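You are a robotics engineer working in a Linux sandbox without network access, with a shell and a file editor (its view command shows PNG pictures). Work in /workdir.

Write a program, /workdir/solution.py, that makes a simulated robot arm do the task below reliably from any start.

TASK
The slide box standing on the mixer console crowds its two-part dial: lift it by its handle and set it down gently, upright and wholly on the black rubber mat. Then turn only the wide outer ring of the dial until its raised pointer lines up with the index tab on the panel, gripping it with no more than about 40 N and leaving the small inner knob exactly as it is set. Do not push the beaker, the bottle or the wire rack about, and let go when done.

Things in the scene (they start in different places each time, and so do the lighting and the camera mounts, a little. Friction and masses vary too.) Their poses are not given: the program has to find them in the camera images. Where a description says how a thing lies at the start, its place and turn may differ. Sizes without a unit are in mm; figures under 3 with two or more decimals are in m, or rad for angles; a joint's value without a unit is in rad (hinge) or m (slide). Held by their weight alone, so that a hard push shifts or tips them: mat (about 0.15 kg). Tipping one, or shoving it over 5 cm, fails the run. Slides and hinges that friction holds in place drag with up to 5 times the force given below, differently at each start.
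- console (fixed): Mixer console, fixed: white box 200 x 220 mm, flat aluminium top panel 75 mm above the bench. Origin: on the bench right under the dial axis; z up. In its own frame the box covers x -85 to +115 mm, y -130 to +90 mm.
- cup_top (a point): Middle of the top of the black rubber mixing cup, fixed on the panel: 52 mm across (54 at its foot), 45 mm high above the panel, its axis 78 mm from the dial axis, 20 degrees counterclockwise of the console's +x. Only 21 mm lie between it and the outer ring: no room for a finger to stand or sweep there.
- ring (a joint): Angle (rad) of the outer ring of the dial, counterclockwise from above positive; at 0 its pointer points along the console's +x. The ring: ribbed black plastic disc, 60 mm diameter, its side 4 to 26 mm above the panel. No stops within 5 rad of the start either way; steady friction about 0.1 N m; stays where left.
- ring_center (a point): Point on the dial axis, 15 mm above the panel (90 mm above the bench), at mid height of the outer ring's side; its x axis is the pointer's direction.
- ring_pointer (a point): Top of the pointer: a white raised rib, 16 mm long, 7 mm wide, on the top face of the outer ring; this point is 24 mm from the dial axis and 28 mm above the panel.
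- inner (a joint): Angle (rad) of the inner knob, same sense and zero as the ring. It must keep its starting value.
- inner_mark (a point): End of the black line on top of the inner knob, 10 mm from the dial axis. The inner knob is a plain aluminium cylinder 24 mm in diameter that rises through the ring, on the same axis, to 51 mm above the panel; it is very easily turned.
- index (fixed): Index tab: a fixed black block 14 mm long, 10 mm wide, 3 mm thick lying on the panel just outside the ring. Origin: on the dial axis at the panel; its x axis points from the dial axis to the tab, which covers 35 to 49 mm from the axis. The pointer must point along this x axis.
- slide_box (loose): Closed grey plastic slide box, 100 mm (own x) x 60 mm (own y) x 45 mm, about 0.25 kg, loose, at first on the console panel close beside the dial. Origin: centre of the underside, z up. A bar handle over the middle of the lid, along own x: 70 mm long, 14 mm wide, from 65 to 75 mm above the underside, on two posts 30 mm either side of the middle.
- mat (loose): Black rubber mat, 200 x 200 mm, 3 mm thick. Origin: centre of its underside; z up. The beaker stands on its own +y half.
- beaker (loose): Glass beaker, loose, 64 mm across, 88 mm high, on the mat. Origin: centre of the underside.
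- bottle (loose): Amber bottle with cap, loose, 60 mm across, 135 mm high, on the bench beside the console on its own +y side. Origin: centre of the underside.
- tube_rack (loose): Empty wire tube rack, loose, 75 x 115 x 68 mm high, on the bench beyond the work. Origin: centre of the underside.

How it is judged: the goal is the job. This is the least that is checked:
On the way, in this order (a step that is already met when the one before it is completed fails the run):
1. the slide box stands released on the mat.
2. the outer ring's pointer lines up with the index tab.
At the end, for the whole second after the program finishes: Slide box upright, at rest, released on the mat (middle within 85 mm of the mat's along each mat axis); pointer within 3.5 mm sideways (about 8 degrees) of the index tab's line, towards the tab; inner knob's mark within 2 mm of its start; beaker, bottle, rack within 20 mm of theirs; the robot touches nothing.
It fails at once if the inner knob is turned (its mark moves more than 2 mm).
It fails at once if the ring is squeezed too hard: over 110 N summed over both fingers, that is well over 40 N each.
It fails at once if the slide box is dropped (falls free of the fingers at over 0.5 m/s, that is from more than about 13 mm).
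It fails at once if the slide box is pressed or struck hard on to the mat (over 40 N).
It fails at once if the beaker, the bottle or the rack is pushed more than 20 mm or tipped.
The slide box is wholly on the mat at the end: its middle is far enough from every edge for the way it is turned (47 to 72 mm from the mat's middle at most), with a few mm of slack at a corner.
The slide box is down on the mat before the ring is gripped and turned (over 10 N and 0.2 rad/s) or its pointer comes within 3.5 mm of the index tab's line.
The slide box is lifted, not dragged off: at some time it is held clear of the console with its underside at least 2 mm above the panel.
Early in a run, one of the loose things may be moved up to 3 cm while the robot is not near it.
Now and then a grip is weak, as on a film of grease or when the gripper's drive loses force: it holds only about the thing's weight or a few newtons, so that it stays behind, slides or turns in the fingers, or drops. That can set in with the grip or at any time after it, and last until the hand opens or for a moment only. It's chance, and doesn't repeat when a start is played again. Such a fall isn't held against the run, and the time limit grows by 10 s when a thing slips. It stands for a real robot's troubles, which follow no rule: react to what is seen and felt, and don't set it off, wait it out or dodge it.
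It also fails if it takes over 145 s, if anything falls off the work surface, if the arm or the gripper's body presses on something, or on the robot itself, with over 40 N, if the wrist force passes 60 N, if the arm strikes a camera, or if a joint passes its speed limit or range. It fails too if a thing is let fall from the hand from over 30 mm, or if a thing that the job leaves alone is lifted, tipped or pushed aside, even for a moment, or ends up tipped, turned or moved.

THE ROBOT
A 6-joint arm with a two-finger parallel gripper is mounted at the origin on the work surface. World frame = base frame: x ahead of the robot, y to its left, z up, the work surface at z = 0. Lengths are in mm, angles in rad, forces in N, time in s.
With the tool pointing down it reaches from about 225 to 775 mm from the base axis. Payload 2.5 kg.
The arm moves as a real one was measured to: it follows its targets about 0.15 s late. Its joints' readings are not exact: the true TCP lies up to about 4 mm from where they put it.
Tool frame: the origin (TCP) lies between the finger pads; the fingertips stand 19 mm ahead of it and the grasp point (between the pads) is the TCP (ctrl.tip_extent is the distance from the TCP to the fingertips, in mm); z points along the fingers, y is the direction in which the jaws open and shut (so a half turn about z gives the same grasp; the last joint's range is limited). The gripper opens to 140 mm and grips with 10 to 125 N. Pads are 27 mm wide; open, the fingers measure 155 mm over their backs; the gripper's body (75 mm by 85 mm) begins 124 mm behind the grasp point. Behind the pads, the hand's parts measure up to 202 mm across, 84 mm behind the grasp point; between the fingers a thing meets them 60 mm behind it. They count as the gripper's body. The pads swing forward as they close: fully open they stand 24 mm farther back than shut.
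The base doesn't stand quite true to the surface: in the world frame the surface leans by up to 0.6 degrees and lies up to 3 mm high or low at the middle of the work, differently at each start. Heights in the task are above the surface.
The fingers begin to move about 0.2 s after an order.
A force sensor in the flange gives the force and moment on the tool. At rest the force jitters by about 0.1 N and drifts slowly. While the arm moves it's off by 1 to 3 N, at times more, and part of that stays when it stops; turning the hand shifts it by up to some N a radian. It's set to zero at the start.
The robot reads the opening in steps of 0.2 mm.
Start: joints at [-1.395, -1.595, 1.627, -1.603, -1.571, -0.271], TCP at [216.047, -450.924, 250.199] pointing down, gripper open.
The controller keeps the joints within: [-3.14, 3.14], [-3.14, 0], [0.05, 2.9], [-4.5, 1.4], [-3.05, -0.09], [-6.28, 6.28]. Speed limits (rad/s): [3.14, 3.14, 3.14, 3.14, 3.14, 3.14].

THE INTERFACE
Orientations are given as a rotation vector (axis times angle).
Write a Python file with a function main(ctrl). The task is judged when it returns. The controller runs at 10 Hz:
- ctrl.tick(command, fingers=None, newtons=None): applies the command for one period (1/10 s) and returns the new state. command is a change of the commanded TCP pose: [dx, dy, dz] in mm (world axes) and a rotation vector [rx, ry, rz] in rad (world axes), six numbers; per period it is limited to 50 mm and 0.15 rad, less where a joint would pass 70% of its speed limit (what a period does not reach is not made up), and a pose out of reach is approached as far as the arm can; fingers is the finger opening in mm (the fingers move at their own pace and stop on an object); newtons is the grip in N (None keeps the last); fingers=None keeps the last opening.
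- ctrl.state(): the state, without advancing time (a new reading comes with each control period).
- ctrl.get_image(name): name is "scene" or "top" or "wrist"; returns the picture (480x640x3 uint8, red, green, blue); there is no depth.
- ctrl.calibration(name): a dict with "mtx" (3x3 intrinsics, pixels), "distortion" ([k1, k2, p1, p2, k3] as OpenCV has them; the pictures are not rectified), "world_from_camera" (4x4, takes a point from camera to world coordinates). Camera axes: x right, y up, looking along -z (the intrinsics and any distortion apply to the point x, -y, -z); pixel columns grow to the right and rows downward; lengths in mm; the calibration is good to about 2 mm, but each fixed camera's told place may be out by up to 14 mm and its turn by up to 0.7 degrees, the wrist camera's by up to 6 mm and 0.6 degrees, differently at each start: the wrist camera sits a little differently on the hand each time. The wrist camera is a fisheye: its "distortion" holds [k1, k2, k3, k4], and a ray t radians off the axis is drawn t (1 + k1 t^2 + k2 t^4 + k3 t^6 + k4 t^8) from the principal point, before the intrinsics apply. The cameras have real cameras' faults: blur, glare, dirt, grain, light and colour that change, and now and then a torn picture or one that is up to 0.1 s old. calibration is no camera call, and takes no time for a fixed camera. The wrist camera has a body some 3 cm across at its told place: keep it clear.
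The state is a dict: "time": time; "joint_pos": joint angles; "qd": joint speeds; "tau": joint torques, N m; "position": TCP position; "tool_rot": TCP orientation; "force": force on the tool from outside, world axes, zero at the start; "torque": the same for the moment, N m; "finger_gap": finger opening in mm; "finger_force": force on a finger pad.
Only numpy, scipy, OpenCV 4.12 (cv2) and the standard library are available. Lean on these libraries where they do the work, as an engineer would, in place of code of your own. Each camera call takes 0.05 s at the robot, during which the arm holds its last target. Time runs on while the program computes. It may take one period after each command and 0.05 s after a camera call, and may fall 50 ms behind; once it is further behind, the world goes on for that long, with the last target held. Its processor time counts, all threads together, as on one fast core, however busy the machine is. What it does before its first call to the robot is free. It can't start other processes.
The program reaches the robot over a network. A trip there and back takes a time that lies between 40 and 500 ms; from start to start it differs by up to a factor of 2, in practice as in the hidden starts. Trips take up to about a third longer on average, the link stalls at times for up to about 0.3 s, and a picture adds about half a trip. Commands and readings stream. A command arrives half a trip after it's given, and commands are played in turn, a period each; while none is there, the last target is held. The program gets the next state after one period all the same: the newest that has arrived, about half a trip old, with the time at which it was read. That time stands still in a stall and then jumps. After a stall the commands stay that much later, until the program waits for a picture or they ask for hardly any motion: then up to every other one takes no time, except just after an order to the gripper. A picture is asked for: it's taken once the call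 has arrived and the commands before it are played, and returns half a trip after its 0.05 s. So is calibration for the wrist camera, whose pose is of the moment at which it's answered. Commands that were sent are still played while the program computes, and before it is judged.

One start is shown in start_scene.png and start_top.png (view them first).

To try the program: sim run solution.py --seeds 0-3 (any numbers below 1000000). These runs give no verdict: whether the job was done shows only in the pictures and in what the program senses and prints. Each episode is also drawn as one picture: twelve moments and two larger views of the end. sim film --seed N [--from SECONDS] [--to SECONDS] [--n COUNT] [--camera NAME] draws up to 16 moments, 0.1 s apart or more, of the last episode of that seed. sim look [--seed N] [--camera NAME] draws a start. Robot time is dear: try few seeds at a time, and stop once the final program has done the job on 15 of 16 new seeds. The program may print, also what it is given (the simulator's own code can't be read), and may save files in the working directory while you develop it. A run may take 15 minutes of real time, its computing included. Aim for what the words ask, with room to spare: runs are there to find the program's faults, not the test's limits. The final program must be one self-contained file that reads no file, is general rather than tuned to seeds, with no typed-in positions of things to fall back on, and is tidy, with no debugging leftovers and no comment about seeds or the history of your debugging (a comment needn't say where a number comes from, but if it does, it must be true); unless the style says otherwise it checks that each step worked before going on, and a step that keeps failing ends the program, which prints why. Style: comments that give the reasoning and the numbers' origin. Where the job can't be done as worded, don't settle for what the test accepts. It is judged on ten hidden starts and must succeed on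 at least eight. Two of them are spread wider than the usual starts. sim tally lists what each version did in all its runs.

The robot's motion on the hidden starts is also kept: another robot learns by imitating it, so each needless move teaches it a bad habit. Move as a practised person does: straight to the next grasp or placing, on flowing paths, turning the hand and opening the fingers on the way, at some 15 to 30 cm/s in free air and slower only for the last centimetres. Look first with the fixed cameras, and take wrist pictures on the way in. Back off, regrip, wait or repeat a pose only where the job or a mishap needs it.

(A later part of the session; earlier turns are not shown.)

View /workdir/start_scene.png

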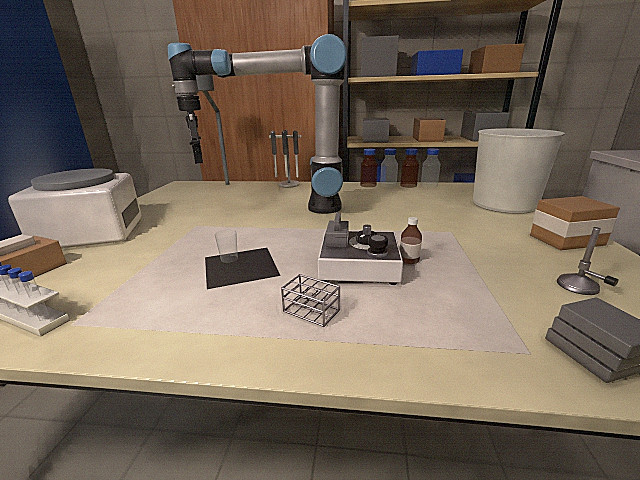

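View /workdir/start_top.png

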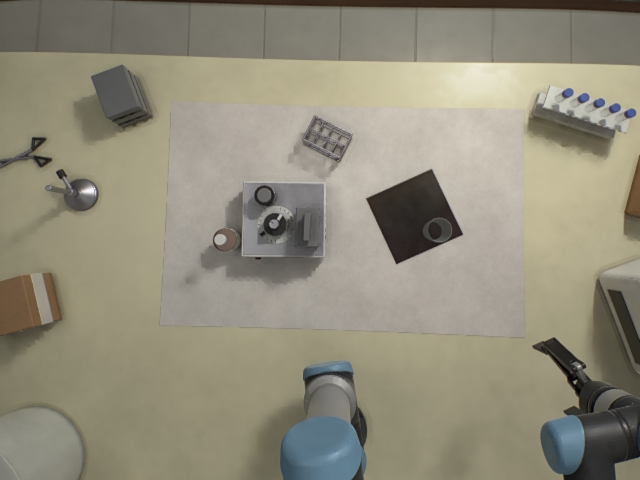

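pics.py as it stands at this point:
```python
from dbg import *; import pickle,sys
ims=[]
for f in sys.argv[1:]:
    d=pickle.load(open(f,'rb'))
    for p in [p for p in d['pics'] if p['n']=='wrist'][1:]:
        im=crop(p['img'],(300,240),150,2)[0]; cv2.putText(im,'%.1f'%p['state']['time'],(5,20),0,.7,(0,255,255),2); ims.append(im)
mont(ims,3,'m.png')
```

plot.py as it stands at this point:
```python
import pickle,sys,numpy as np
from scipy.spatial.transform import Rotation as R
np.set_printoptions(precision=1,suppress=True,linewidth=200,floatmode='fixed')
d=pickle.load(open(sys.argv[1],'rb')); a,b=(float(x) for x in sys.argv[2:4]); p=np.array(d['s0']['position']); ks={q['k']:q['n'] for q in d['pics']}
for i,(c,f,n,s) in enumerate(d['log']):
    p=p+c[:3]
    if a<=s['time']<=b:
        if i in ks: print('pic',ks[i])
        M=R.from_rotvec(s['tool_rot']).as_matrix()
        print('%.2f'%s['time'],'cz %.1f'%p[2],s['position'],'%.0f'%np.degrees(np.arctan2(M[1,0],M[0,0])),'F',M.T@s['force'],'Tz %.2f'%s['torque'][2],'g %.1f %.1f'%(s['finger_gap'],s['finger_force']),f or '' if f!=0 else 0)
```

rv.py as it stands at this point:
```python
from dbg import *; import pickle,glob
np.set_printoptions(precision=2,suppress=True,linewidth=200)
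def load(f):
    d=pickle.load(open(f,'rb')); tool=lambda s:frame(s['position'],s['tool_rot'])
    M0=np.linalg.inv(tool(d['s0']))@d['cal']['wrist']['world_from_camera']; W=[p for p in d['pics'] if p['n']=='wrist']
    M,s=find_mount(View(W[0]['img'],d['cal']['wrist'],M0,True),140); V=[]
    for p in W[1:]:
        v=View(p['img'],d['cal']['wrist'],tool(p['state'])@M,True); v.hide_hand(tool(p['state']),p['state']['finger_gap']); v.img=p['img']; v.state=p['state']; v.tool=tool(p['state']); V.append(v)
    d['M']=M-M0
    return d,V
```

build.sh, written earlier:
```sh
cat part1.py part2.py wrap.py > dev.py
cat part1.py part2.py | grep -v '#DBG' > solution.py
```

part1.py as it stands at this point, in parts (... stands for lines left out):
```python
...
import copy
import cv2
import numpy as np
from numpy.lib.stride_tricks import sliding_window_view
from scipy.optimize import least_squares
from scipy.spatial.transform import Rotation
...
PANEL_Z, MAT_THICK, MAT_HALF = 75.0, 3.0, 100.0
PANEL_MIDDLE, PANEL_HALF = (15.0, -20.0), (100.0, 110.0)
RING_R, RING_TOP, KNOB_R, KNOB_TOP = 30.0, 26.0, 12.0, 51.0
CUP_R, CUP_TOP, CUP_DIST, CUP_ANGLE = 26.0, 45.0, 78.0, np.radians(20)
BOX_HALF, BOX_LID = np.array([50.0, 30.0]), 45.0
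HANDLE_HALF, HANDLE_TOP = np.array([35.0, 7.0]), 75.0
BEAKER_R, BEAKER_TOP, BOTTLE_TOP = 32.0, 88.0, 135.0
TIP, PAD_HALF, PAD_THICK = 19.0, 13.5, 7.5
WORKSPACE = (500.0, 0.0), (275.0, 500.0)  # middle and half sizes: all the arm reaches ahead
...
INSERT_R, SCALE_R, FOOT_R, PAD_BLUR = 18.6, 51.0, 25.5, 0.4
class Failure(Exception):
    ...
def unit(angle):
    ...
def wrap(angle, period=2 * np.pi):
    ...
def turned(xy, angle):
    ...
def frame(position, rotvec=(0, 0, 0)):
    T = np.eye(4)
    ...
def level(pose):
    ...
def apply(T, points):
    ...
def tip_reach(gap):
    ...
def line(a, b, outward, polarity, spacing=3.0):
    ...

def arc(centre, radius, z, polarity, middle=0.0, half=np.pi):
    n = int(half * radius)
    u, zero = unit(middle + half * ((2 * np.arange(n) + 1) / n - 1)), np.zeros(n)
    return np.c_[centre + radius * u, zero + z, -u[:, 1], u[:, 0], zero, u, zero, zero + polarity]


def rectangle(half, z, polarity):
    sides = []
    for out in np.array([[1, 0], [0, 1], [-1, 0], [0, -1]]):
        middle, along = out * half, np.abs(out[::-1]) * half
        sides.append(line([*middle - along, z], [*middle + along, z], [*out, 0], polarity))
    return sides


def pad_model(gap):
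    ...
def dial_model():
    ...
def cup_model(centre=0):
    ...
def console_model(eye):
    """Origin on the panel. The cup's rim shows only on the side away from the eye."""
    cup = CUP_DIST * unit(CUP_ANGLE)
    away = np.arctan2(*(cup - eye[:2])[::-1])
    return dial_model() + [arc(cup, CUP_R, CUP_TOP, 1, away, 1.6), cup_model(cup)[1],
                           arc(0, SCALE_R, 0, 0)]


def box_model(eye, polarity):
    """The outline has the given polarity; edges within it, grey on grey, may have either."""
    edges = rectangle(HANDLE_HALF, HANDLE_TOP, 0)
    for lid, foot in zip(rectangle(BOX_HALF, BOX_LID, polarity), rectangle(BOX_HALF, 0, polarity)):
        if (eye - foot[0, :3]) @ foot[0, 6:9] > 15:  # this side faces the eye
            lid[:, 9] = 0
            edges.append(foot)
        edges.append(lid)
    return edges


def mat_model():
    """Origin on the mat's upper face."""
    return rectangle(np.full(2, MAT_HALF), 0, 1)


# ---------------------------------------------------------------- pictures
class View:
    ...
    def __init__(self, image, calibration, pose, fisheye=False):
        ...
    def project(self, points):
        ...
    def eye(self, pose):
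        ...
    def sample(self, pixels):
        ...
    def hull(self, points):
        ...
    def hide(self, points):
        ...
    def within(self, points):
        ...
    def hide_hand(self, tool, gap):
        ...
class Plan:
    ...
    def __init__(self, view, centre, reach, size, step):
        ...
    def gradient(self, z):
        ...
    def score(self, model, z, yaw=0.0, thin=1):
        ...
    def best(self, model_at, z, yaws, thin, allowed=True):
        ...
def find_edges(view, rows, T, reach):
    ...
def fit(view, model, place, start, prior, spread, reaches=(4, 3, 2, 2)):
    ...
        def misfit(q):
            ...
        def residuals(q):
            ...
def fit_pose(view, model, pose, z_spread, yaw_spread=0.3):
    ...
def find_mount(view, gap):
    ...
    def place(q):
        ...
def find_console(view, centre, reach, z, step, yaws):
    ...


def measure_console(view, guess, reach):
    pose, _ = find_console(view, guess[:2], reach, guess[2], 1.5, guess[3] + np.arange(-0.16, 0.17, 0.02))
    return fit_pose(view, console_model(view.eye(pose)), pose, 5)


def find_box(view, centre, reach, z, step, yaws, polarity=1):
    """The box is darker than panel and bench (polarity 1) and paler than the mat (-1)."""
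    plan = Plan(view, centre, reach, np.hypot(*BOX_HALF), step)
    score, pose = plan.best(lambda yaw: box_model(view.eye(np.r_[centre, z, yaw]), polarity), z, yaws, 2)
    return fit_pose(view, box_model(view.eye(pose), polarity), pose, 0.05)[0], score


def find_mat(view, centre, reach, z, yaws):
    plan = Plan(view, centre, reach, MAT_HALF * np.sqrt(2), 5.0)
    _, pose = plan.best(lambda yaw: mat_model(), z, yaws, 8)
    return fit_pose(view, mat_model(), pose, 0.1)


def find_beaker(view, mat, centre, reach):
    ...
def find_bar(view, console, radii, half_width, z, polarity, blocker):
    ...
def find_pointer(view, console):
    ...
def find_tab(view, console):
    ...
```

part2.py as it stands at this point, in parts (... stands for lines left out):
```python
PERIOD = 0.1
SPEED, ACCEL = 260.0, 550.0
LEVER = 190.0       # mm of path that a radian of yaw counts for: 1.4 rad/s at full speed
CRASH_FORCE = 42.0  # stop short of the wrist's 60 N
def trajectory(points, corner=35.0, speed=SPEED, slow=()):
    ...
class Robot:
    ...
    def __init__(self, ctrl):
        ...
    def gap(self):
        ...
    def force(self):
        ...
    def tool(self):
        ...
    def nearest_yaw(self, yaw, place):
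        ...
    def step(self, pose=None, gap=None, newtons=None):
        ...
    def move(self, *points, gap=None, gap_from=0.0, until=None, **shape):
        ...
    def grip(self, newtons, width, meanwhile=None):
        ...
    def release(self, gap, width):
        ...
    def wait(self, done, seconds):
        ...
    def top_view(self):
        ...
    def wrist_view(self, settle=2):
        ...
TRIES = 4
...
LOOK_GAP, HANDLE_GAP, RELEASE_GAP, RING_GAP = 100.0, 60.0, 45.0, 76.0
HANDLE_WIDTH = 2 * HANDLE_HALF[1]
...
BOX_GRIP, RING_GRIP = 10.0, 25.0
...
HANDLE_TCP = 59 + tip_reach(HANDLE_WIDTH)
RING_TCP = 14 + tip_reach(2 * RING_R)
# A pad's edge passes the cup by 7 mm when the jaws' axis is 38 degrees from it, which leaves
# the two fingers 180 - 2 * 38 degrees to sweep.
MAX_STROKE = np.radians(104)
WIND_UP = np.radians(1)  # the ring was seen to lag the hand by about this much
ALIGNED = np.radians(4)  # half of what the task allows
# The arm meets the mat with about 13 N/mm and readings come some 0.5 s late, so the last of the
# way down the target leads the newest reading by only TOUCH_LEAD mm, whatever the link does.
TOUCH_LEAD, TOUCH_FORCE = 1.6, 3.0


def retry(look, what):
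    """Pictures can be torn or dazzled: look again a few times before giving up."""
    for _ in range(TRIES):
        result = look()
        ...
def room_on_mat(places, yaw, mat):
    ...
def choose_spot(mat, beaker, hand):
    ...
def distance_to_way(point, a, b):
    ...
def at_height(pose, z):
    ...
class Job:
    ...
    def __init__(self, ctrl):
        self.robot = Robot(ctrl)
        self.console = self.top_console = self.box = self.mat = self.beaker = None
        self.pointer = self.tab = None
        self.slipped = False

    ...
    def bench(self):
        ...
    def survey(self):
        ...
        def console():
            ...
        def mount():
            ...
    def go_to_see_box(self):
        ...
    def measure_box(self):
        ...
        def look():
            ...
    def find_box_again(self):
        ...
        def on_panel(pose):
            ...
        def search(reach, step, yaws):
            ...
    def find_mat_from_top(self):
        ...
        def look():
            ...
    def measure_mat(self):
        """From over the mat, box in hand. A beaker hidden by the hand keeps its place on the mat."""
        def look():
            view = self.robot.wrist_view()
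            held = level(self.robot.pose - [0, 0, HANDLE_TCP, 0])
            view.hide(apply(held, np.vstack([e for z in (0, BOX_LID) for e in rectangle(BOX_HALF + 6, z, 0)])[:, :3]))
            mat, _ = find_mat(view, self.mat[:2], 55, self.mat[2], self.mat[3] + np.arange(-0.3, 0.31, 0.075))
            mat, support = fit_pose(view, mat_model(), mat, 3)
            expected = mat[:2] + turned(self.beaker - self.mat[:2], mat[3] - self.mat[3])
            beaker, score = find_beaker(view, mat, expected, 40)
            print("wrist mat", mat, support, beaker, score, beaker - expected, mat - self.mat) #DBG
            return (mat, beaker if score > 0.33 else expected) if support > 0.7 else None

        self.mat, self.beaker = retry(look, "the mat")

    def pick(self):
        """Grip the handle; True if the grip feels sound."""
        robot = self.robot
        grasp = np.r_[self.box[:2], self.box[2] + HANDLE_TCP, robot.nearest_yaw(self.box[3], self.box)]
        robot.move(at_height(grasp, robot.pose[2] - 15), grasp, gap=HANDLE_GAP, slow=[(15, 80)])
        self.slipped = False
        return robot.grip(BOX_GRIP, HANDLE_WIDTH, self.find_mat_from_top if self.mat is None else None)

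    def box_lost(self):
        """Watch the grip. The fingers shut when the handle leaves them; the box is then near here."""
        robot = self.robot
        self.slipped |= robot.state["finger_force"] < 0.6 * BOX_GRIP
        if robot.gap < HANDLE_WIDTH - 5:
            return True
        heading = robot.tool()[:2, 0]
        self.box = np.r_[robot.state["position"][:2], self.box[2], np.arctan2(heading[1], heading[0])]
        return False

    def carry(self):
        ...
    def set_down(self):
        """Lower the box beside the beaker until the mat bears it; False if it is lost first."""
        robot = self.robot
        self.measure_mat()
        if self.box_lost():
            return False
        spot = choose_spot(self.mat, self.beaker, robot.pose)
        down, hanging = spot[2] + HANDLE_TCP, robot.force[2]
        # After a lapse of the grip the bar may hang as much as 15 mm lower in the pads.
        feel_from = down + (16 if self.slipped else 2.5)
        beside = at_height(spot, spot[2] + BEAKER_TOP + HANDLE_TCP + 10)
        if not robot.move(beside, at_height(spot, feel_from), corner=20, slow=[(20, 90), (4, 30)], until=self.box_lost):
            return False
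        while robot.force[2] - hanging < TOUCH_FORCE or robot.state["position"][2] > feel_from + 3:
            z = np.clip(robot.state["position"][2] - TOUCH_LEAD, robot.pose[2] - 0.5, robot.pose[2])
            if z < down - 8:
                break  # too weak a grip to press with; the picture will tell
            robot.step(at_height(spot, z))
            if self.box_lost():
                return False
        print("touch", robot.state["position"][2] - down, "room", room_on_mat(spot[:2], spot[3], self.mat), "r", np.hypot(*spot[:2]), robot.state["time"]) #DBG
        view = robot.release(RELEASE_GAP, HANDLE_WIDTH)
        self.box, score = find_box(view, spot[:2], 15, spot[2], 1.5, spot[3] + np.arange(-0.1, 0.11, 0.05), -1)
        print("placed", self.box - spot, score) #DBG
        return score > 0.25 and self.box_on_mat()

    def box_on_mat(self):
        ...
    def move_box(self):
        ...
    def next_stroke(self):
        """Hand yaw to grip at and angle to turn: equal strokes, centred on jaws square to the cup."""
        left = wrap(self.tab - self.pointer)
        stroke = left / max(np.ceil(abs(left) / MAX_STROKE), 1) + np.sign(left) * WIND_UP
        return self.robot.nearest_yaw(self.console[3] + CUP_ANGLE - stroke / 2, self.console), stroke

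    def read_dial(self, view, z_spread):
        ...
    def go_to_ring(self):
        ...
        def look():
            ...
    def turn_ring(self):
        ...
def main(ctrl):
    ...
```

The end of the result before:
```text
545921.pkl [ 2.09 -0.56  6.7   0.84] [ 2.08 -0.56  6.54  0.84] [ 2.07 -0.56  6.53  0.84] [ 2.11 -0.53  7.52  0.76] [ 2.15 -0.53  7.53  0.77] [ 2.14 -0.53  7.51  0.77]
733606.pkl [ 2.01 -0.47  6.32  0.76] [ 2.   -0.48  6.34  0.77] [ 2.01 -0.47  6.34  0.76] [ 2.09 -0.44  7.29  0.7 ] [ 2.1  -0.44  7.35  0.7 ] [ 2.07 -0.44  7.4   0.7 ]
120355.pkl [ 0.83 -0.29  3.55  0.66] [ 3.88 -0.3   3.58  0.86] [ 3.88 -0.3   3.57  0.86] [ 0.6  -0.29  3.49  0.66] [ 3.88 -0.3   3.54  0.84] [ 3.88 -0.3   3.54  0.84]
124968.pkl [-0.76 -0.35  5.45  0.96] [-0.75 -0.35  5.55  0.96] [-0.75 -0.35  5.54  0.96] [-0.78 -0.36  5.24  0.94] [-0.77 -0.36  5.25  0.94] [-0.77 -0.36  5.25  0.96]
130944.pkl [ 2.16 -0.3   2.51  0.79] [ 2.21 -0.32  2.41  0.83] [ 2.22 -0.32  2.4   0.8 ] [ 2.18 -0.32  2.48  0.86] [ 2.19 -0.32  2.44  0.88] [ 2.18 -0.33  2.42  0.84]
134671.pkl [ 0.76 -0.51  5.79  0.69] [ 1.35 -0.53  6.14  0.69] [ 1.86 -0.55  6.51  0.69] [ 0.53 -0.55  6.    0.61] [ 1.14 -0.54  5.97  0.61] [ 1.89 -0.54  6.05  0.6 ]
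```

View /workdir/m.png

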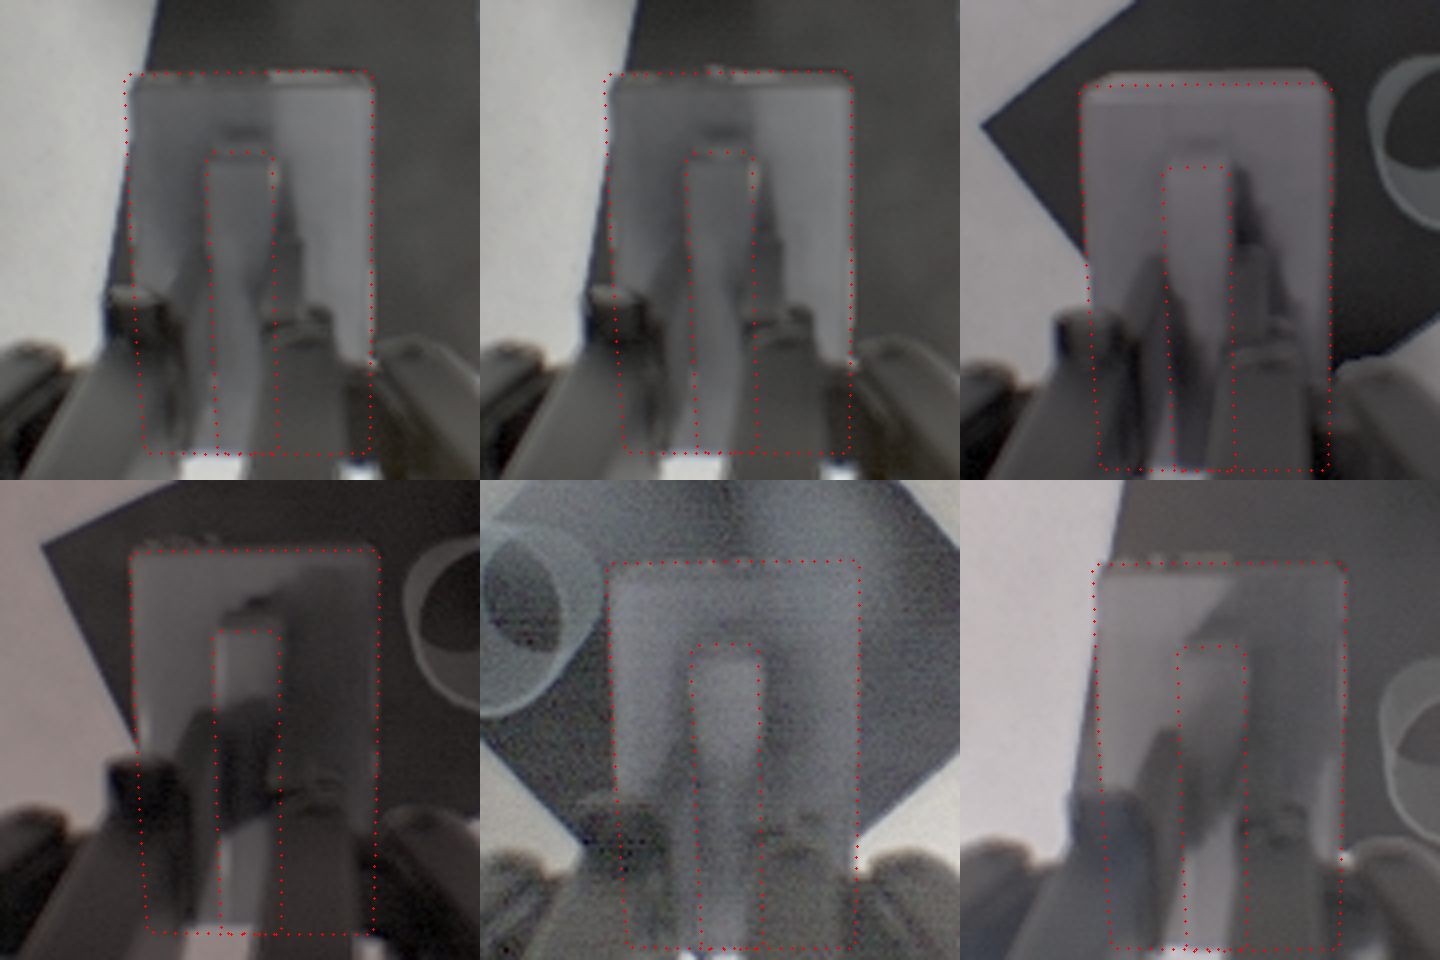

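```bash
cd /workdir; python3 - <<'E'
s=open('part1.py').read()
s=s.replace("def find_mat(",'''def find_sag(view, held):
    """How much lower the box hangs than at the pose held, from the size of its lid and bar."""
    model = [edge for edge in box_model(view.eye(held), 0) if edge[0, 2] > 0]
    q, support = fit(view, model, lambda q: level(held) @ frame(q), [0, 0, -3], 0, np.array([3, 0.25, 15]))
    return 4.4 - q[2], support  # a box that has not slid was measured at +4.4, give or take 1.5


def find_mat(''')
open('part1.py','w').write(s)
s=open('part2.py').read()
s=s.replace("        self.slipped = False\n","").replace("""        self.slipped |= robot.state["finger_force"] < 0.6 * BOX_GRIP\n""","")
s=s.replace('''        """From over the mat, box in hand. A beaker hidden by the hand keeps its place on the mat."""
        def look():
            view = self.robot.wrist_view()
            held = level(self.robot.pose - [0, 0, HANDLE_TCP, 0])
            view.hide(apply(held, np''','''        """From over the mat, box in hand; returns how much early the box may touch down.

        A beaker hidden by the hand keeps its place on the mat.
        """
        def look():
            view = self.robot.wrist_view()
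            held = self.robot.pose - [0, 0, HANDLE_TCP, 0]
            sag, sure = find_sag(view, held)
            print("sag", sag, sure) #DBG
            # A lapse of the grip can let the bar slide up to 16 mm down the pads.
            early = 16 if sure < 0.45 else min(sag + 3, 16) if sag > 3 else 0
            view.hide(apply(level(held), np''')
s=s.replace("return (mat, beaker if score > 0.33 else expected) if","return (mat, beaker if score > 0.33 else expected, early) if")
s=s.replace('''self.mat, self.beaker = retry(look, "the mat")
''','''self.mat, self.beaker, early = retry(look, "the mat")
        return early
''')
s=s.replace("        self.measure_mat()\n","        early = self.measure_mat()\n")
s=s.replace('''        # After a lapse of the grip the bar may hang as much as 15 mm lower in the pads.
        feel_from = down + (16 if self.slipped else 2.5)''','''        feel_from = down + early + 1  # the mat was met 0.5 to 3 mm below its measured height''')
s=s.replace("TOUCH_LEAD, TOUCH_FORCE = 1.6, 3.0","TOUCH_LEAD, TOUCH_FORCE = 1.2, 2.5").replace("robot.pose[2] - 0.5, robot.pose[2])","robot.pose[2] - 0.3, robot.pose[2])")
s=s.replace("stroke / 2, self.console), stroke","stroke / 2, self.robot.pose), stroke")
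s=s.replace("score > 0.25 and self.box_on","score > 0.2 and self.box_on")
open('part2.py','w').write(s)
E
cat > drop.py <<'E'

_tick=_Rec.tick
def _t(s,cmd,f=None,n=None):
    if n==BOX_GRIP and not hasattr(s,'k'): s.k=0
    if hasattr(s,'k'):
        s.k+=1
        if s.k==DROP: f=22
        if s.k==DROP+3: f=0
    return _tick(s,cmd,f,n)
_Rec.tick=_t
E
sh build.sh
t(){ (cat dev.py drop.py; echo "DROP=$2") > devd.py; sim run devd.py --seeds $1 2>&1 | tee -a runs.log; }
t 12 3; t 15 13; t 13 19
```

```text
seed 12: ran (35.08 s, 0.52 s of it while the program computed)
  peaks (forces smoothed over 0.04 s; joint_speed as a share of its limit): {'wrist_N': 16.47, 'joint_speed': 0.41}
  printed:
    mount [-1.01  0.86  2.32] 1.0
    top [ 428.34 -139.69   74.98   -0.29] [ 395.1  -217.95   75.     -0.3 ] [307.6  110.52]
    wrist [ 433.36 -152.89   75.35   -0.29] 0.8333333333333334 [ 399.79 -233.02   75.35   -0.3 ] 0.69404477 [-0.34 -1.87]
    top mat [624.91 150.42   2.94   0.72] 1.0 [620.91  70.42] 0.6652204
    The box slipped or is not where it should be; looking for it again.
      again [ 398.99 -233.83   75.35    2.83] 0.685323
      again [ 376.06 -223.06    0.35    2.83] 0.61022294
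      again [ 376.48 -223.31    2.35    2.82] 0.612639
      again [ 399.2  -233.71   75.35    2.84] 0.6887567
      again [ 385.12 -225.86    0.35    2.83] 0.464376
      again [ 386.   -226.23    2.35    2.83] 0.45899847
    sag -0.8440052867871053 0.7297297297297297
    wrist mat [627.42 143.35   3.45   0.72] 1.0 [627.17  67.36] 0.5606608 [4. 4.] [-2.51  6.14  0.14 -0.  ]
    touch -0.7759971073895002 room 27.693428810514092 r 647.8299518492936 18.7333
    placed [-0.29 -0.68  0.    0.  ] 0.472478
    dial [ 432.46 -152.24   74.57   -0.3 ] [-0.9   0.65 -0.78 -0.  ] 0.9461538461538461 -163.20826459499725 0.9701106927114073 23.0083
    tab [110.83   0.31] 0.8467938166314934
    dial [ 432.35 -152.93   74.68   -0.29] [-0.11 -0.69  0.11  0.  ] 0.8043478260869565 -80.22061570531659 0.9632266256755295 27.4417
    dial [ 432.32 -152.95   74.67   -0.29] [-0.14 -0.71  0.1   0.  ] 0.8167701863354038 0.5267575111754088 0.9264698327773279 32.575
    Done: the pointer is +0.5 degrees from the tab.
    d/r_1799219353170.pkl
seed 12 drawn, picture: /workdir/pics/film_13_12.png
1 run
seed 15: ran (42.96 s, 0.52 s of it while the program computed)
  peaks (forces smoothed over 0.04 s; joint_speed as a share of its limit): {'wrist_N': 21.62, 'joint_speed': 0.41}
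  printed:
    mount [0.43 5.53 2.18] 0.7564102564102564
    top [514.88 142.65  74.99  -0.42] [499.56  51.11  75.    -0.44] [ 14.39 150.38]
    wrist [517.63 141.96  70.74  -0.42] 0.7087628865979382 [500.73  49.74  70.74  -0.45] 0.71551704 [-1.58 -0.68]
    top mat [ 465.16 -327.5     2.94    0.6 ] 1.0 [ 497.16 -267.5 ] 0.77262914
    The box slipped or is not where it should be; looking for it again.
      again [ 471.32 -143.63   70.74    2.56] 0.61123073
      again [ 467.67 -134.5    -4.26    2.56] 0.74385923
      again [ 467.48 -134.92   -2.26    2.56] 0.7439435
      again [ 455.22 -136.22   70.74    2.56] 0.54656476
      again [ 466.78 -133.42   -4.26    2.56] 0.7862452
      again [ 466.61 -133.37   -2.27    2.56] 0.7835094
    sag 3.5537467109674536 0.8133333333333334
    wrist mat [ 466.61 -332.64   -2.41    0.59] 1.0 [ 499.54 -273.15] 0.25116137 [0. 0.] [-1.31 -4.45 -1.1  -0.02]
    touch -0.4347971689960701 room 24.902814128090142 r 556.0873786445476 25.8333
    placed [ 0.8  -1.01 -0.01  0.  ] 0.48963526
    dial [515.96 142.22  70.7   -0.43] [-1.67  0.26 -0.04 -0.  ] 0.8153846153846154 -136.57667137019752 0.9590006416251773 30.8917
    tab [149.77  -0.61] 0.8679160290518053
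    dial [516.02 141.11  70.84  -0.42] [ 0.06 -1.1   0.14  0.01] 0.8225806451612904 -66.22855234986918 0.9653530150264306 35.3917
    dial [516.03 141.05  70.83  -0.42] [ 0.07 -1.17  0.13  0.01] 0.8327974276527331 -0.4461478214318618 0.9549391914810699 40.3667
    Done: the pointer is -0.4 degrees from the tab.
    d/r_1799219470891.pkl
seed 15 drawn, picture: /workdir/pics/film_14_15.png
1 run
seed 13: ran (22.93 s, 0.67 s of it while the program computed)
  peaks (forces smoothed over 0.04 s; joint_speed as a share of its limit): {'wrist_N': 48.32, 'joint_speed': 0.19}
  printed:
    mount [ 0.72 -2.75  1.03] 1.0
    top [ 520.52 -270.42   74.99   -0.21] [ 501.97 -349.52   75.     -0.21] [298.68 113.5 ]
    wrist [ 513.08 -281.37   71.84   -0.22] 0.8307692307692308 [ 494.9  -361.68   71.85   -0.21] 0.71134764 [ 0.38 -1.2 ]
    top mat [531.71 131.58   3.01   0.02] 1.0 [577.71  69.58] 0.35452443
    The box slipped or is not where it should be; looking for it again.
      again [507.73  17.17  71.83   2.7 ] 0.54649156
      again [509.39 -18.36  -3.17   2.9 ] 0.45464942
      again [518.94  19.24  -1.17   2.72] 0.58505815
      again [507.99  17.58  71.83   2.7 ] 0.4294882
      again [519.58  19.65  -3.17   2.72] 0.43729156
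      again [519.23  19.59  -1.17   2.72] 0.45792672
    The box slipped or is not where it should be; looking for it again.
      again [510.82  22.6   71.84   2.72] 0.51572543
      again [510.34 -20.23  -3.17   2.79] 0.49007255
      again [510.32 -19.62  -1.17   2.8 ] 0.53698415
      again [498.97  -6.71  71.84   2.67] 0.36997542
      again [511.09 -22.3   -3.17   2.76] 0.46519944
      again [510.83 -22.09  -1.17   2.76] 0.4659324
    Stopped: the hand met 53 N at [511. -22.  77.].
    d/r_1799219526757.pkl
seed 13 drawn, picture: /workdir/pics/film_15_13.png
1 run
```

```bash
cd /workdir; python3 pics.py d/r_1799219526757.pkl; python3 plot.py d/r_1799219526757.pkl 7.5 17 | cut -c1-90; sim film --seed 13 --from 8 --to 10.5 --n 12 --camera scene
```

View /workdir/m.png

```text
7.58 cz 231.8 [ 497.2 -254.6  231.6] -12 F [0.9 2.2 2.7] Tz 0.04 g 13.4 13.6 
7.67 cz 231.8 [ 497.6 -229.3  231.7] -12 F [1.1 1.1 2.1] Tz 0.05 g 13.4 13.6 
7.77 cz 231.8 [ 498.0 -206.2  231.7] -12 F [2.3 1.7 1.7] Tz 0.06 g 13.4 13.6 22
7.88 cz 231.8 [ 498.5 -178.8  231.7] -12 F [1.0 0.8 2.3] Tz 0.07 g 13.4 13.6 
7.97 cz 231.8 [ 498.9 -155.7  231.7] -12 F [1.4 2.5 2.8] Tz 0.06 g 13.4 13.6 
8.07 cz 231.8 [ 499.3 -130.4  231.7] -12 F [1.1 2.0 2.4] Tz 0.05 g 13.4 13.6 0
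8.18 cz 231.8 [ 499.8 -103.0  231.6] -12 F [1.1 1.0 2.9] Tz 0.04 g 13.4 13.6 
8.28 cz 231.8 [500.3 -77.8 231.7] -12 F [ 0.1  0.9 -0.1] Tz 0.03 g 19.3 0.0 
8.38 cz 231.8 [500.8 -52.6 231.9] -12 F [ 0.5  0.9 -0.1] Tz 0.05 g 22.1 0.0 
8.47 cz 231.8 [501.2 -27.4 231.9] -12 F [0.9 1.4 0.4] Tz 0.06 g 22.1 0.0 
8.57 cz 231.8 [501.7  -2.1 231.9] -12 F [1.1 1.1 0.5] Tz 0.05 g 16.0 0.0 
8.68 cz 231.8 [502.1  23.1 231.9] -12 F [ 1.9  1.3 -0.7] Tz 0.05 g 0.0 0.0 
8.78 cz 231.6 [502.5  48.4 231.9] -12 F [ 1.3  0.7 -0.7] Tz 0.04 g 0.0 0.0 
8.88 cz 230.5 [502.9  73.4 231.8] -12 F [ 1.0  2.1 -0.2] Tz 0.03 g 0.0 0.0 
8.97 cz 228.3 [503.3  97.1 231.9] -12 F [-0.1  1.7  0.1] Tz 0.04 g 0.0 0.0 
9.07 cz 225.1 [503.5 117.6 231.9] -12 F [ 1.5  0.8 -0.5] Tz 0.05 g 0.0 0.0 
9.18 cz 220.8 [503.4 130.8 231.8] -12 F [0.7 0.2 0.0] Tz 0.05 g 0.0 0.0 
9.28 cz 216.0 [502.5 133.7 231.3] -12 F [1.3 1.0 0.2] Tz 0.05 g 0.0 0.0 100.0
9.38 cz 211.7 [500.1 130.1 230.2] -12 F [1.4 0.5 0.3] Tz 0.03 g 0.0 0.0 100.0
9.47 cz 208.5 [495.7 121.4 228.2] -12 F [ 1.7  0.4 -0.5] Tz 0.04 g 0.0 0.0 100.0
9.57 cz 206.3 [489.0 107.8 225.1] -12 F [ 1.8  0.2 -0.5] Tz 0.04 g 0.0 0.0 100.0
9.68 cz 205.3 [480.3  90.1 221.2] -12 F [ 1.8  0.9 -0.1] Tz 0.03 g 0.0 0.0 100.0
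9.78 cz 205.0 [470.7  70.7 216.8] -12 F [ 1.6  0.6 -1.0] Tz 0.04 g 5.9 0.0 100.0
9.88 cz 205.0 [461.8  52.9 212.7] -12 F [ 2.1  1.4 -0.6] Tz 0.01 g 30.6 0.0 
9.97 cz 205.0 [455.1  39.8 209.6] -12 F [ 1.4  1.9 -0.5] Tz 0.03 g 53.6 0.0 
pic wrist
10.77 cz 205.0 [445.2  20.4 205.0] -12 F [ 1.5  0.8 -0.0] Tz 0.03 g 100.1 0.0 
10.87 cz 205.0 [445.2  20.5 205.0] -12 F [ 1.0  1.1 -0.1] Tz 0.04 g 100.1 0.0 
pic wrist
11.61 cz 204.8 [445.2  20.4 205.0] -12 F [1.3 1.0 0.0] Tz 0.03 g 100.1 0.0 60.0
11.71 cz 203.8 [445.2  20.4 205.0] -12 F [ 1.1  1.0 -0.0] Tz 0.04 g 100.1 0.0 60.0
11.81 cz 202.0 [445.2  20.5 205.0] -12 F [ 1.2  1.1 -0.2] Tz 0.02 g 100.1 0.0 60.0
11.90 cz 199.2 [445.2  20.5 205.0] -12 F [ 1.3  1.1 -0.2] Tz 0.03 g 100.1 0.0 60.0
12.01 cz 195.4 [445.6  20.5 204.9] -12 F [1.0 1.1 0.2] Tz 0.04 g 100.1 0.0 60.0
12.10 cz 184.2 [447.4  20.4 204.6] -13 F [1.2 1.4 0.4] Tz 0.04 g 92.1 0.0 60.0
12.21 cz 161.1 [452.5  20.4 203.6] -14 F [ 0.2  0.8 -0.1] Tz 0.04 g 65.1 0.0 60.0
12.30 cz 136.9 [460.6  20.2 202.1] -15 F [ 0.6  1.6 -1.2] Tz 0.03 g 59.9 0.0 60.0
12.40 cz 116.4 [473.8  20.0 199.5] -17 F [ 0.4  1.2 -1.3] Tz 0.03 g 59.9 0.0 60.0
12.51 cz 101.2 [492.1  19.8 193.8] -20 F [ 1.7  1.0 -1.5] Tz 0.02 g 59.9 0.0 60.0
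12.60 cz 90.8 [506.5  19.5 182.3] -22 F [ 1.5  0.0 -0.9] Tz 0.02 g 59.9 0.0 60.0
12.71 cz 83.1 [515.9  19.4 160.4] -24 F [ 1.9  0.2 -0.8] Tz 0.03 g 59.9 0.0 60.0
12.81 cz 78.1 [518.6  19.5 138.2] -24 F [ 1.0 -0.3 -0.7] Tz 0.02 g 59.9 0.0 60.0
12.91 cz 76.8 [519.2  19.5 118.7] -24 F [1.9 0.6 0.2] Tz 0.02 g 59.9 0.0 60.0
13.01 cz 76.8 [519.2  19.6 103.5] -24 F [ 1.2  0.4 -0.2] Tz -0.00 g 59.9 0.0 0
13.11 cz 76.8 [519.2  19.6  92.4] -24 F [ 1.5  1.6 -0.4] Tz 0.02 g 59.9 0.0 
13.20 cz 76.8 [519.2  19.6  85.0] -24 F [ 1.1  1.4 -0.5] Tz 0.03 g 59.9 0.0 
13.31 cz 76.8 [519.2  19.6  79.7] -24 F [ 1.6  0.4 -0.6] Tz 0.02 g 59.9 0.0 
13.40 cz 76.8 [519.2  19.4  78.0] -24 F [ -3.2   2.9 -14.6] Tz -0.12 g 59.9 7.2 
13.51 cz 76.8 [519.3  18.6  78.2] -24 F [ -8.1  14.0 -32.7] Tz -0.19 g 56.2 16.2 
13.61 cz 76.8 [519.3  18.0  78.4] -24 F [ -8.6  13.9 -31.2] Tz -0.20 g 54.8 15.6 
13.71 cz 76.8 [519.3  18.0  78.4] -24 F [ -8.9  13.8 -31.7] Tz -0.20 g 54.8 15.7 
13.81 cz 76.8 [519.3  18.0  78.4] -24 F [ -8.8  13.6 -31.7] Tz -0.20 g 54.8 15.8 
13.91 cz 76.8 [519.3  18.0  78.4] -24 F [ -8.9  13.7 -31.7] Tz -0.20 g 54.8 15.8 
14.00 cz 76.8 [519.3  18.0  78.4] -24 F [ -8.7  13.7 -31.7] Tz -0.19 g 54.8 15.8 
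14.11 cz 76.8 [519.3  18.0  78.4] -24 F [ -8.7  13.6 -31.8] Tz -0.19 g 54.8 15.8 
14.21 cz 76.8 [519.3  18.0  78.4] -24 F [ -9.0  13.8 -31.8] Tz -0.21 g 54.8 15.8 
14.31 cz 76.8 [519.3  18.0  78.4] -24 F [ -8.9  14.0 -31.7] Tz -0.18 g 54.8 15.8 
14.41 cz 76.8 [519.3  18.0  78.4] -24 F [ -8.9  13.7 -31.7] Tz -0.20 g 54.8 15.8 
14.51 cz 76.8 [519.3  18.0  78.4] -24 F [ -8.8  13.7 -31.8] Tz -0.20 g 54.8 15.8 
14.61 cz 76.8 [519.3  18.0  78.4] -24 F [ -8.8  13.9 -31.6] Tz -0.20 g 54.8 15.8 
14.71 cz 76.8 [519.3  18.0  78.4] -24 F [ -8.8  13.8 -31.6] Tz -0.19 g 54.8 15.8 60.0
14.81 cz 76.8 [519.3  18.0  78.4] -24 F [ -8.8  13.7 -31.7] Tz -0.20 g 54.8 15.8 
14.91 cz 76.8 [519.3  18.0  78.4] -24 F [ -9.0  13.6 -31.7] Tz -0.21 g 54.8 15.8 
pic wrist
15.60 cz 78.1 [519.8  19.2  77.8] -24 F [ -1.7   1.7 -16.1] Tz -0.07 g 59.9 7.9 
15.70 cz 83.2 [519.8  19.2  77.8] -24 F [ -1.7   1.6 -16.1] Tz -0.07 g 59.9 7.9 
15.80 cz 93.3 [519.8  19.2  77.8] -24 F [ -1.6   1.7 -16.1] Tz -0.06 g 59.9 7.9 
15.89 cz 108.5 [519.8  19.2  77.8] -24 F [ -1.5   1.7 -16.0] Tz -0.07 g 59.9 7.9 
16.00 cz 128.8 [519.7  19.3  78.1] -24 F [ 0.7  0.9 -7.7] Tz 0.01 g 59.9 3.9 
16.10 cz 152.7 [519.2  19.6  79.4] -24 F [1.7 0.6 0.4] Tz 0.03 g 59.9 0.0 
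16.19 cz 177.6 [519.1  19.6  84.1] -24 F [1.2 0.7 1.2] Tz 0.03 g 59.9 0.0 100.0
16.30 cz 198.8 [519.2  19.6  94.8] -24 F [1.3 0.8 1.4] Tz 0.04 g 59.9 0.0 100.0
16.40 cz 204.9 [519.3  19.6 109.8] -24 F [1.0 0.5 0.3] Tz 0.01 g 59.9 0.0 100.0
16.50 cz 205.0 [519.5  19.5 128.4] -24 F [ 1.0 -0.0  0.6] Tz 0.01 g 59.9 0.0 100.0
16.60 cz 205.0 [519.6  19.5 150.6] -24 F [1.0 0.8 0.7] Tz 0.02 g 59.9 0.0 100.0
16.70 cz 205.0 [517.6  20.9 173.9] -24 F [ 2.9  0.8 -0.4] Tz 0.01 g 65.8 0.0 100.0
16.80 cz 205.0 [509.7  26.3 192.4] -24 F [ 3.0 -0.1 -0.9] Tz 0.02 g 90.7 0.0 100.0
16.90 cz 205.0 [497.1  34.7 201.4] -24 F [ 2.5  0.6 -1.6] Tz 0.02 g 99.9 0.0 
17.00 cz 205.0 [485.2  42.6 204.2] -24 F [ 1.0  0.4 -0.5] Tz 0.03 g 100.1 0.0 
picture: /workdir/pics/part_0_13.png
```

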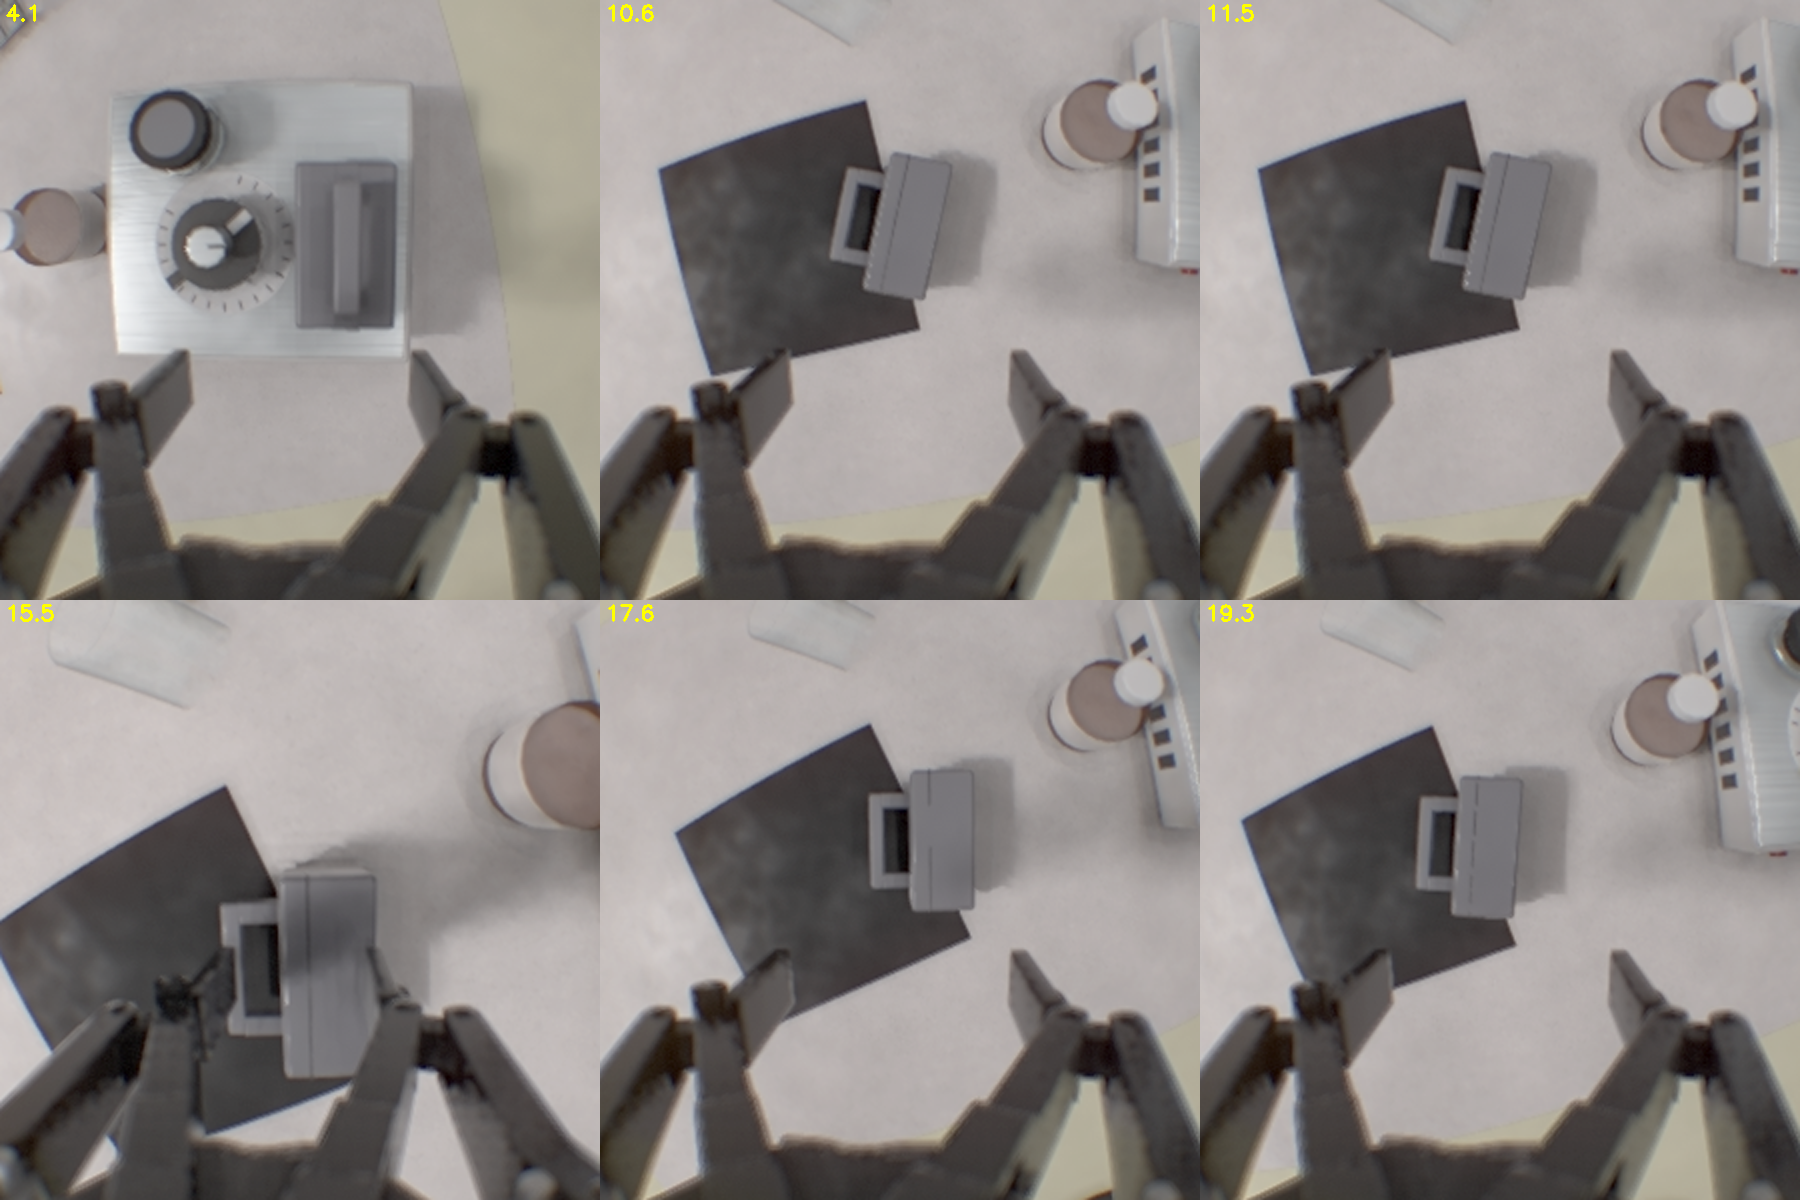

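```bash
cd /workdir; python3 - <<'E'
s=open('part1.py').read()
s=s.replace('''def rectangle(half, z, polarity):''','''def rectangle(half, z, polarity, centre=0):''').replace("middle, along = out * half,","middle, along = centre + out * half,")
a=s.index("def box_model"); b=s.index("def mat_model")
s=s[:a]+'''def block_model(eye, polarity, half, height):
    """The outline has the given polarity; edges within it, grey on grey, may have either."""
    edges = []
    for top, foot in zip(rectangle(half, height, polarity), rectangle(half, 0, polarity)):
        if (eye - foot[0, :3]) @ foot[0, 6:9] > 15:  # this side faces the eye
            top[:, 9] = 0
            edges.append(foot)
        edges.append(top)
    return edges


def box_model(eye, polarity):
    return block_model(eye, polarity, BOX_HALF, BOX_LID) + rectangle(HANDLE_HALF, HANDLE_TOP, 0)


def fallen_box_model(eye, polarity):
    """On its long side, the 10 mm deep bar towards +y."""
    bar = rectangle(np.array([HANDLE_HALF[0], 5]), BOX_HALF[1] + HANDLE_HALF[1], 0,
                    np.array([0, HANDLE_TOP - 5 - BOX_LID / 2]))
    return block_model(eye, polarity, np.array([BOX_HALF[0], BOX_LID / 2]), 2 * BOX_HALF[1]) + bar


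'''+s[b:]
s=s.replace("yaws, polarity=1):","yaws, polarity=1, model=box_model):").replace("lambda yaw: box_model(view.eye(np.r_","lambda yaw: model(view.eye(np.r_").replace("fit_pose(view, box_model(view.eye(pose), polarity)","fit_pose(view, model(view.eye(pose), polarity)")
open('part1.py','w').write(s)
E
cat > t6.py <<'E'
from rv import *
for f,z in (('d/r_1799219526757.pkl',-2),('d/r_1799219470891.pkl',-4),('d/r_1799219353170.pkl',75)):
    d,V=load(f)
    for v in V[1:]:
        if v.state['finger_gap']<95: continue
        c=v.pose[:2,3]
        for m,top in ((box_model,np.pi),(fallen_box_model,2*np.pi)):
            print(f[-10:],v.state['time'],m.__name__,*[(*find_box(v,c,110,z,st,np.arange(0,top,.1),pol,m),) for pol,st in ((0,3.),(1,3.))])
E
python3 t6.py | sed 's/np.float32//g;s/array//g'
```

```text
526757.pkl 10.5667 box_model (([519.03,  19.28,  -2.  ,   2.72]), (0.57851636)) (([509.35, -18.41,  -2.  ,   2.9 ]), (0.4577403))
526757.pkl 10.5667 fallen_box_model (([511.5 ,   8.9 ,  -1.99,   5.89]), (0.7205658)) (([514.49,  -7.01,  -2.  ,   5.86]), (0.5505293))
526757.pkl 11.4583 box_model (([519.34,  19.6 ,  -2.  ,   2.72]), (0.56522244)) (([510.23, -21.92,  -2.  ,   2.72]), (0.46484658))
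526757.pkl 11.4583 fallen_box_model (([511.5 ,   9.39,  -1.99,   5.88]), (0.72800857)) (([514.91,  -6.89,  -2.  ,   2.72]), (0.54352933))
526757.pkl 17.5917 box_model (([510.32, -19.8 ,  -2.  ,   2.8 ]), (0.52920914)) (([510.25, -20.01,  -2.  ,   2.79]), (0.4758268))
526757.pkl 17.5917 fallen_box_model (([511.14,  10.08,  -1.99,   5.88]), (0.6949856)) (([510.64, -22.62,  -2.  ,   5.86]), (0.54578155))
526757.pkl 19.2667 box_model (([513.33,  22.12,  -2.  ,   2.73]), (0.5832732)) (([510.86, -22.14,  -2.  ,   2.76]), (0.5065647))
526757.pkl 19.2667 fallen_box_model (([512.28,   9.41,  -1.99,   5.89]), (0.73334676)) (([515.79,  -7.15,  -2.  ,   2.73]), (0.5412059))
470891.pkl 12.5083 box_model (([ 467.61, -134.57,   -4.  ,    2.56]), (0.74357885)) (([ 467.61, -134.57,   -4.  ,    2.56]), (0.74357885))
470891.pkl 12.5083 fallen_box_model (([ 472.3 , -128.24,   -4.  ,    2.46]), (0.6790797)) (([ 472.32, -128.24,   -4.  ,    2.46]), (0.6790797))
470891.pkl 14.4083 box_model (([ 466.75, -133.42,   -4.01,    2.56]), (0.76157576)) (([ 466.72, -133.4 ,   -4.01,    2.56]), (0.76157576))
470891.pkl 14.4083 fallen_box_model (([ 459.92, -140.98,   -4.  ,    5.76]), (0.72489214)) (([ 460.13, -140.77,   -4.  ,    5.77]), (0.72489214))
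353170.pkl 9.3417 box_model (([ 398.98, -233.83,   75.  ,    2.83]), (0.6903503)) (([ 398.99, -233.83,   75.  ,    2.83]), (0.6903503))
353170.pkl 9.3417 fallen_box_model (([ 403.91, -211.4 ,   75.01,    2.79]), (0.618694)) (([ 403.9 , -211.39,   75.01,    2.79]), (0.618694))
353170.pkl 10.325 box_model (([ 399.24, -233.72,   75.  ,    2.84]), (0.7143191)) (([ 399.18, -233.7 ,   75.  ,    2.84]), (0.7143191))
353170.pkl 10.325 fallen_box_model (([ 404.47, -211.25,   75.  ,    2.79]), (0.62967587)) (([ 400.21, -209.69,   75.  ,    2.78]), (0.62967587))
```

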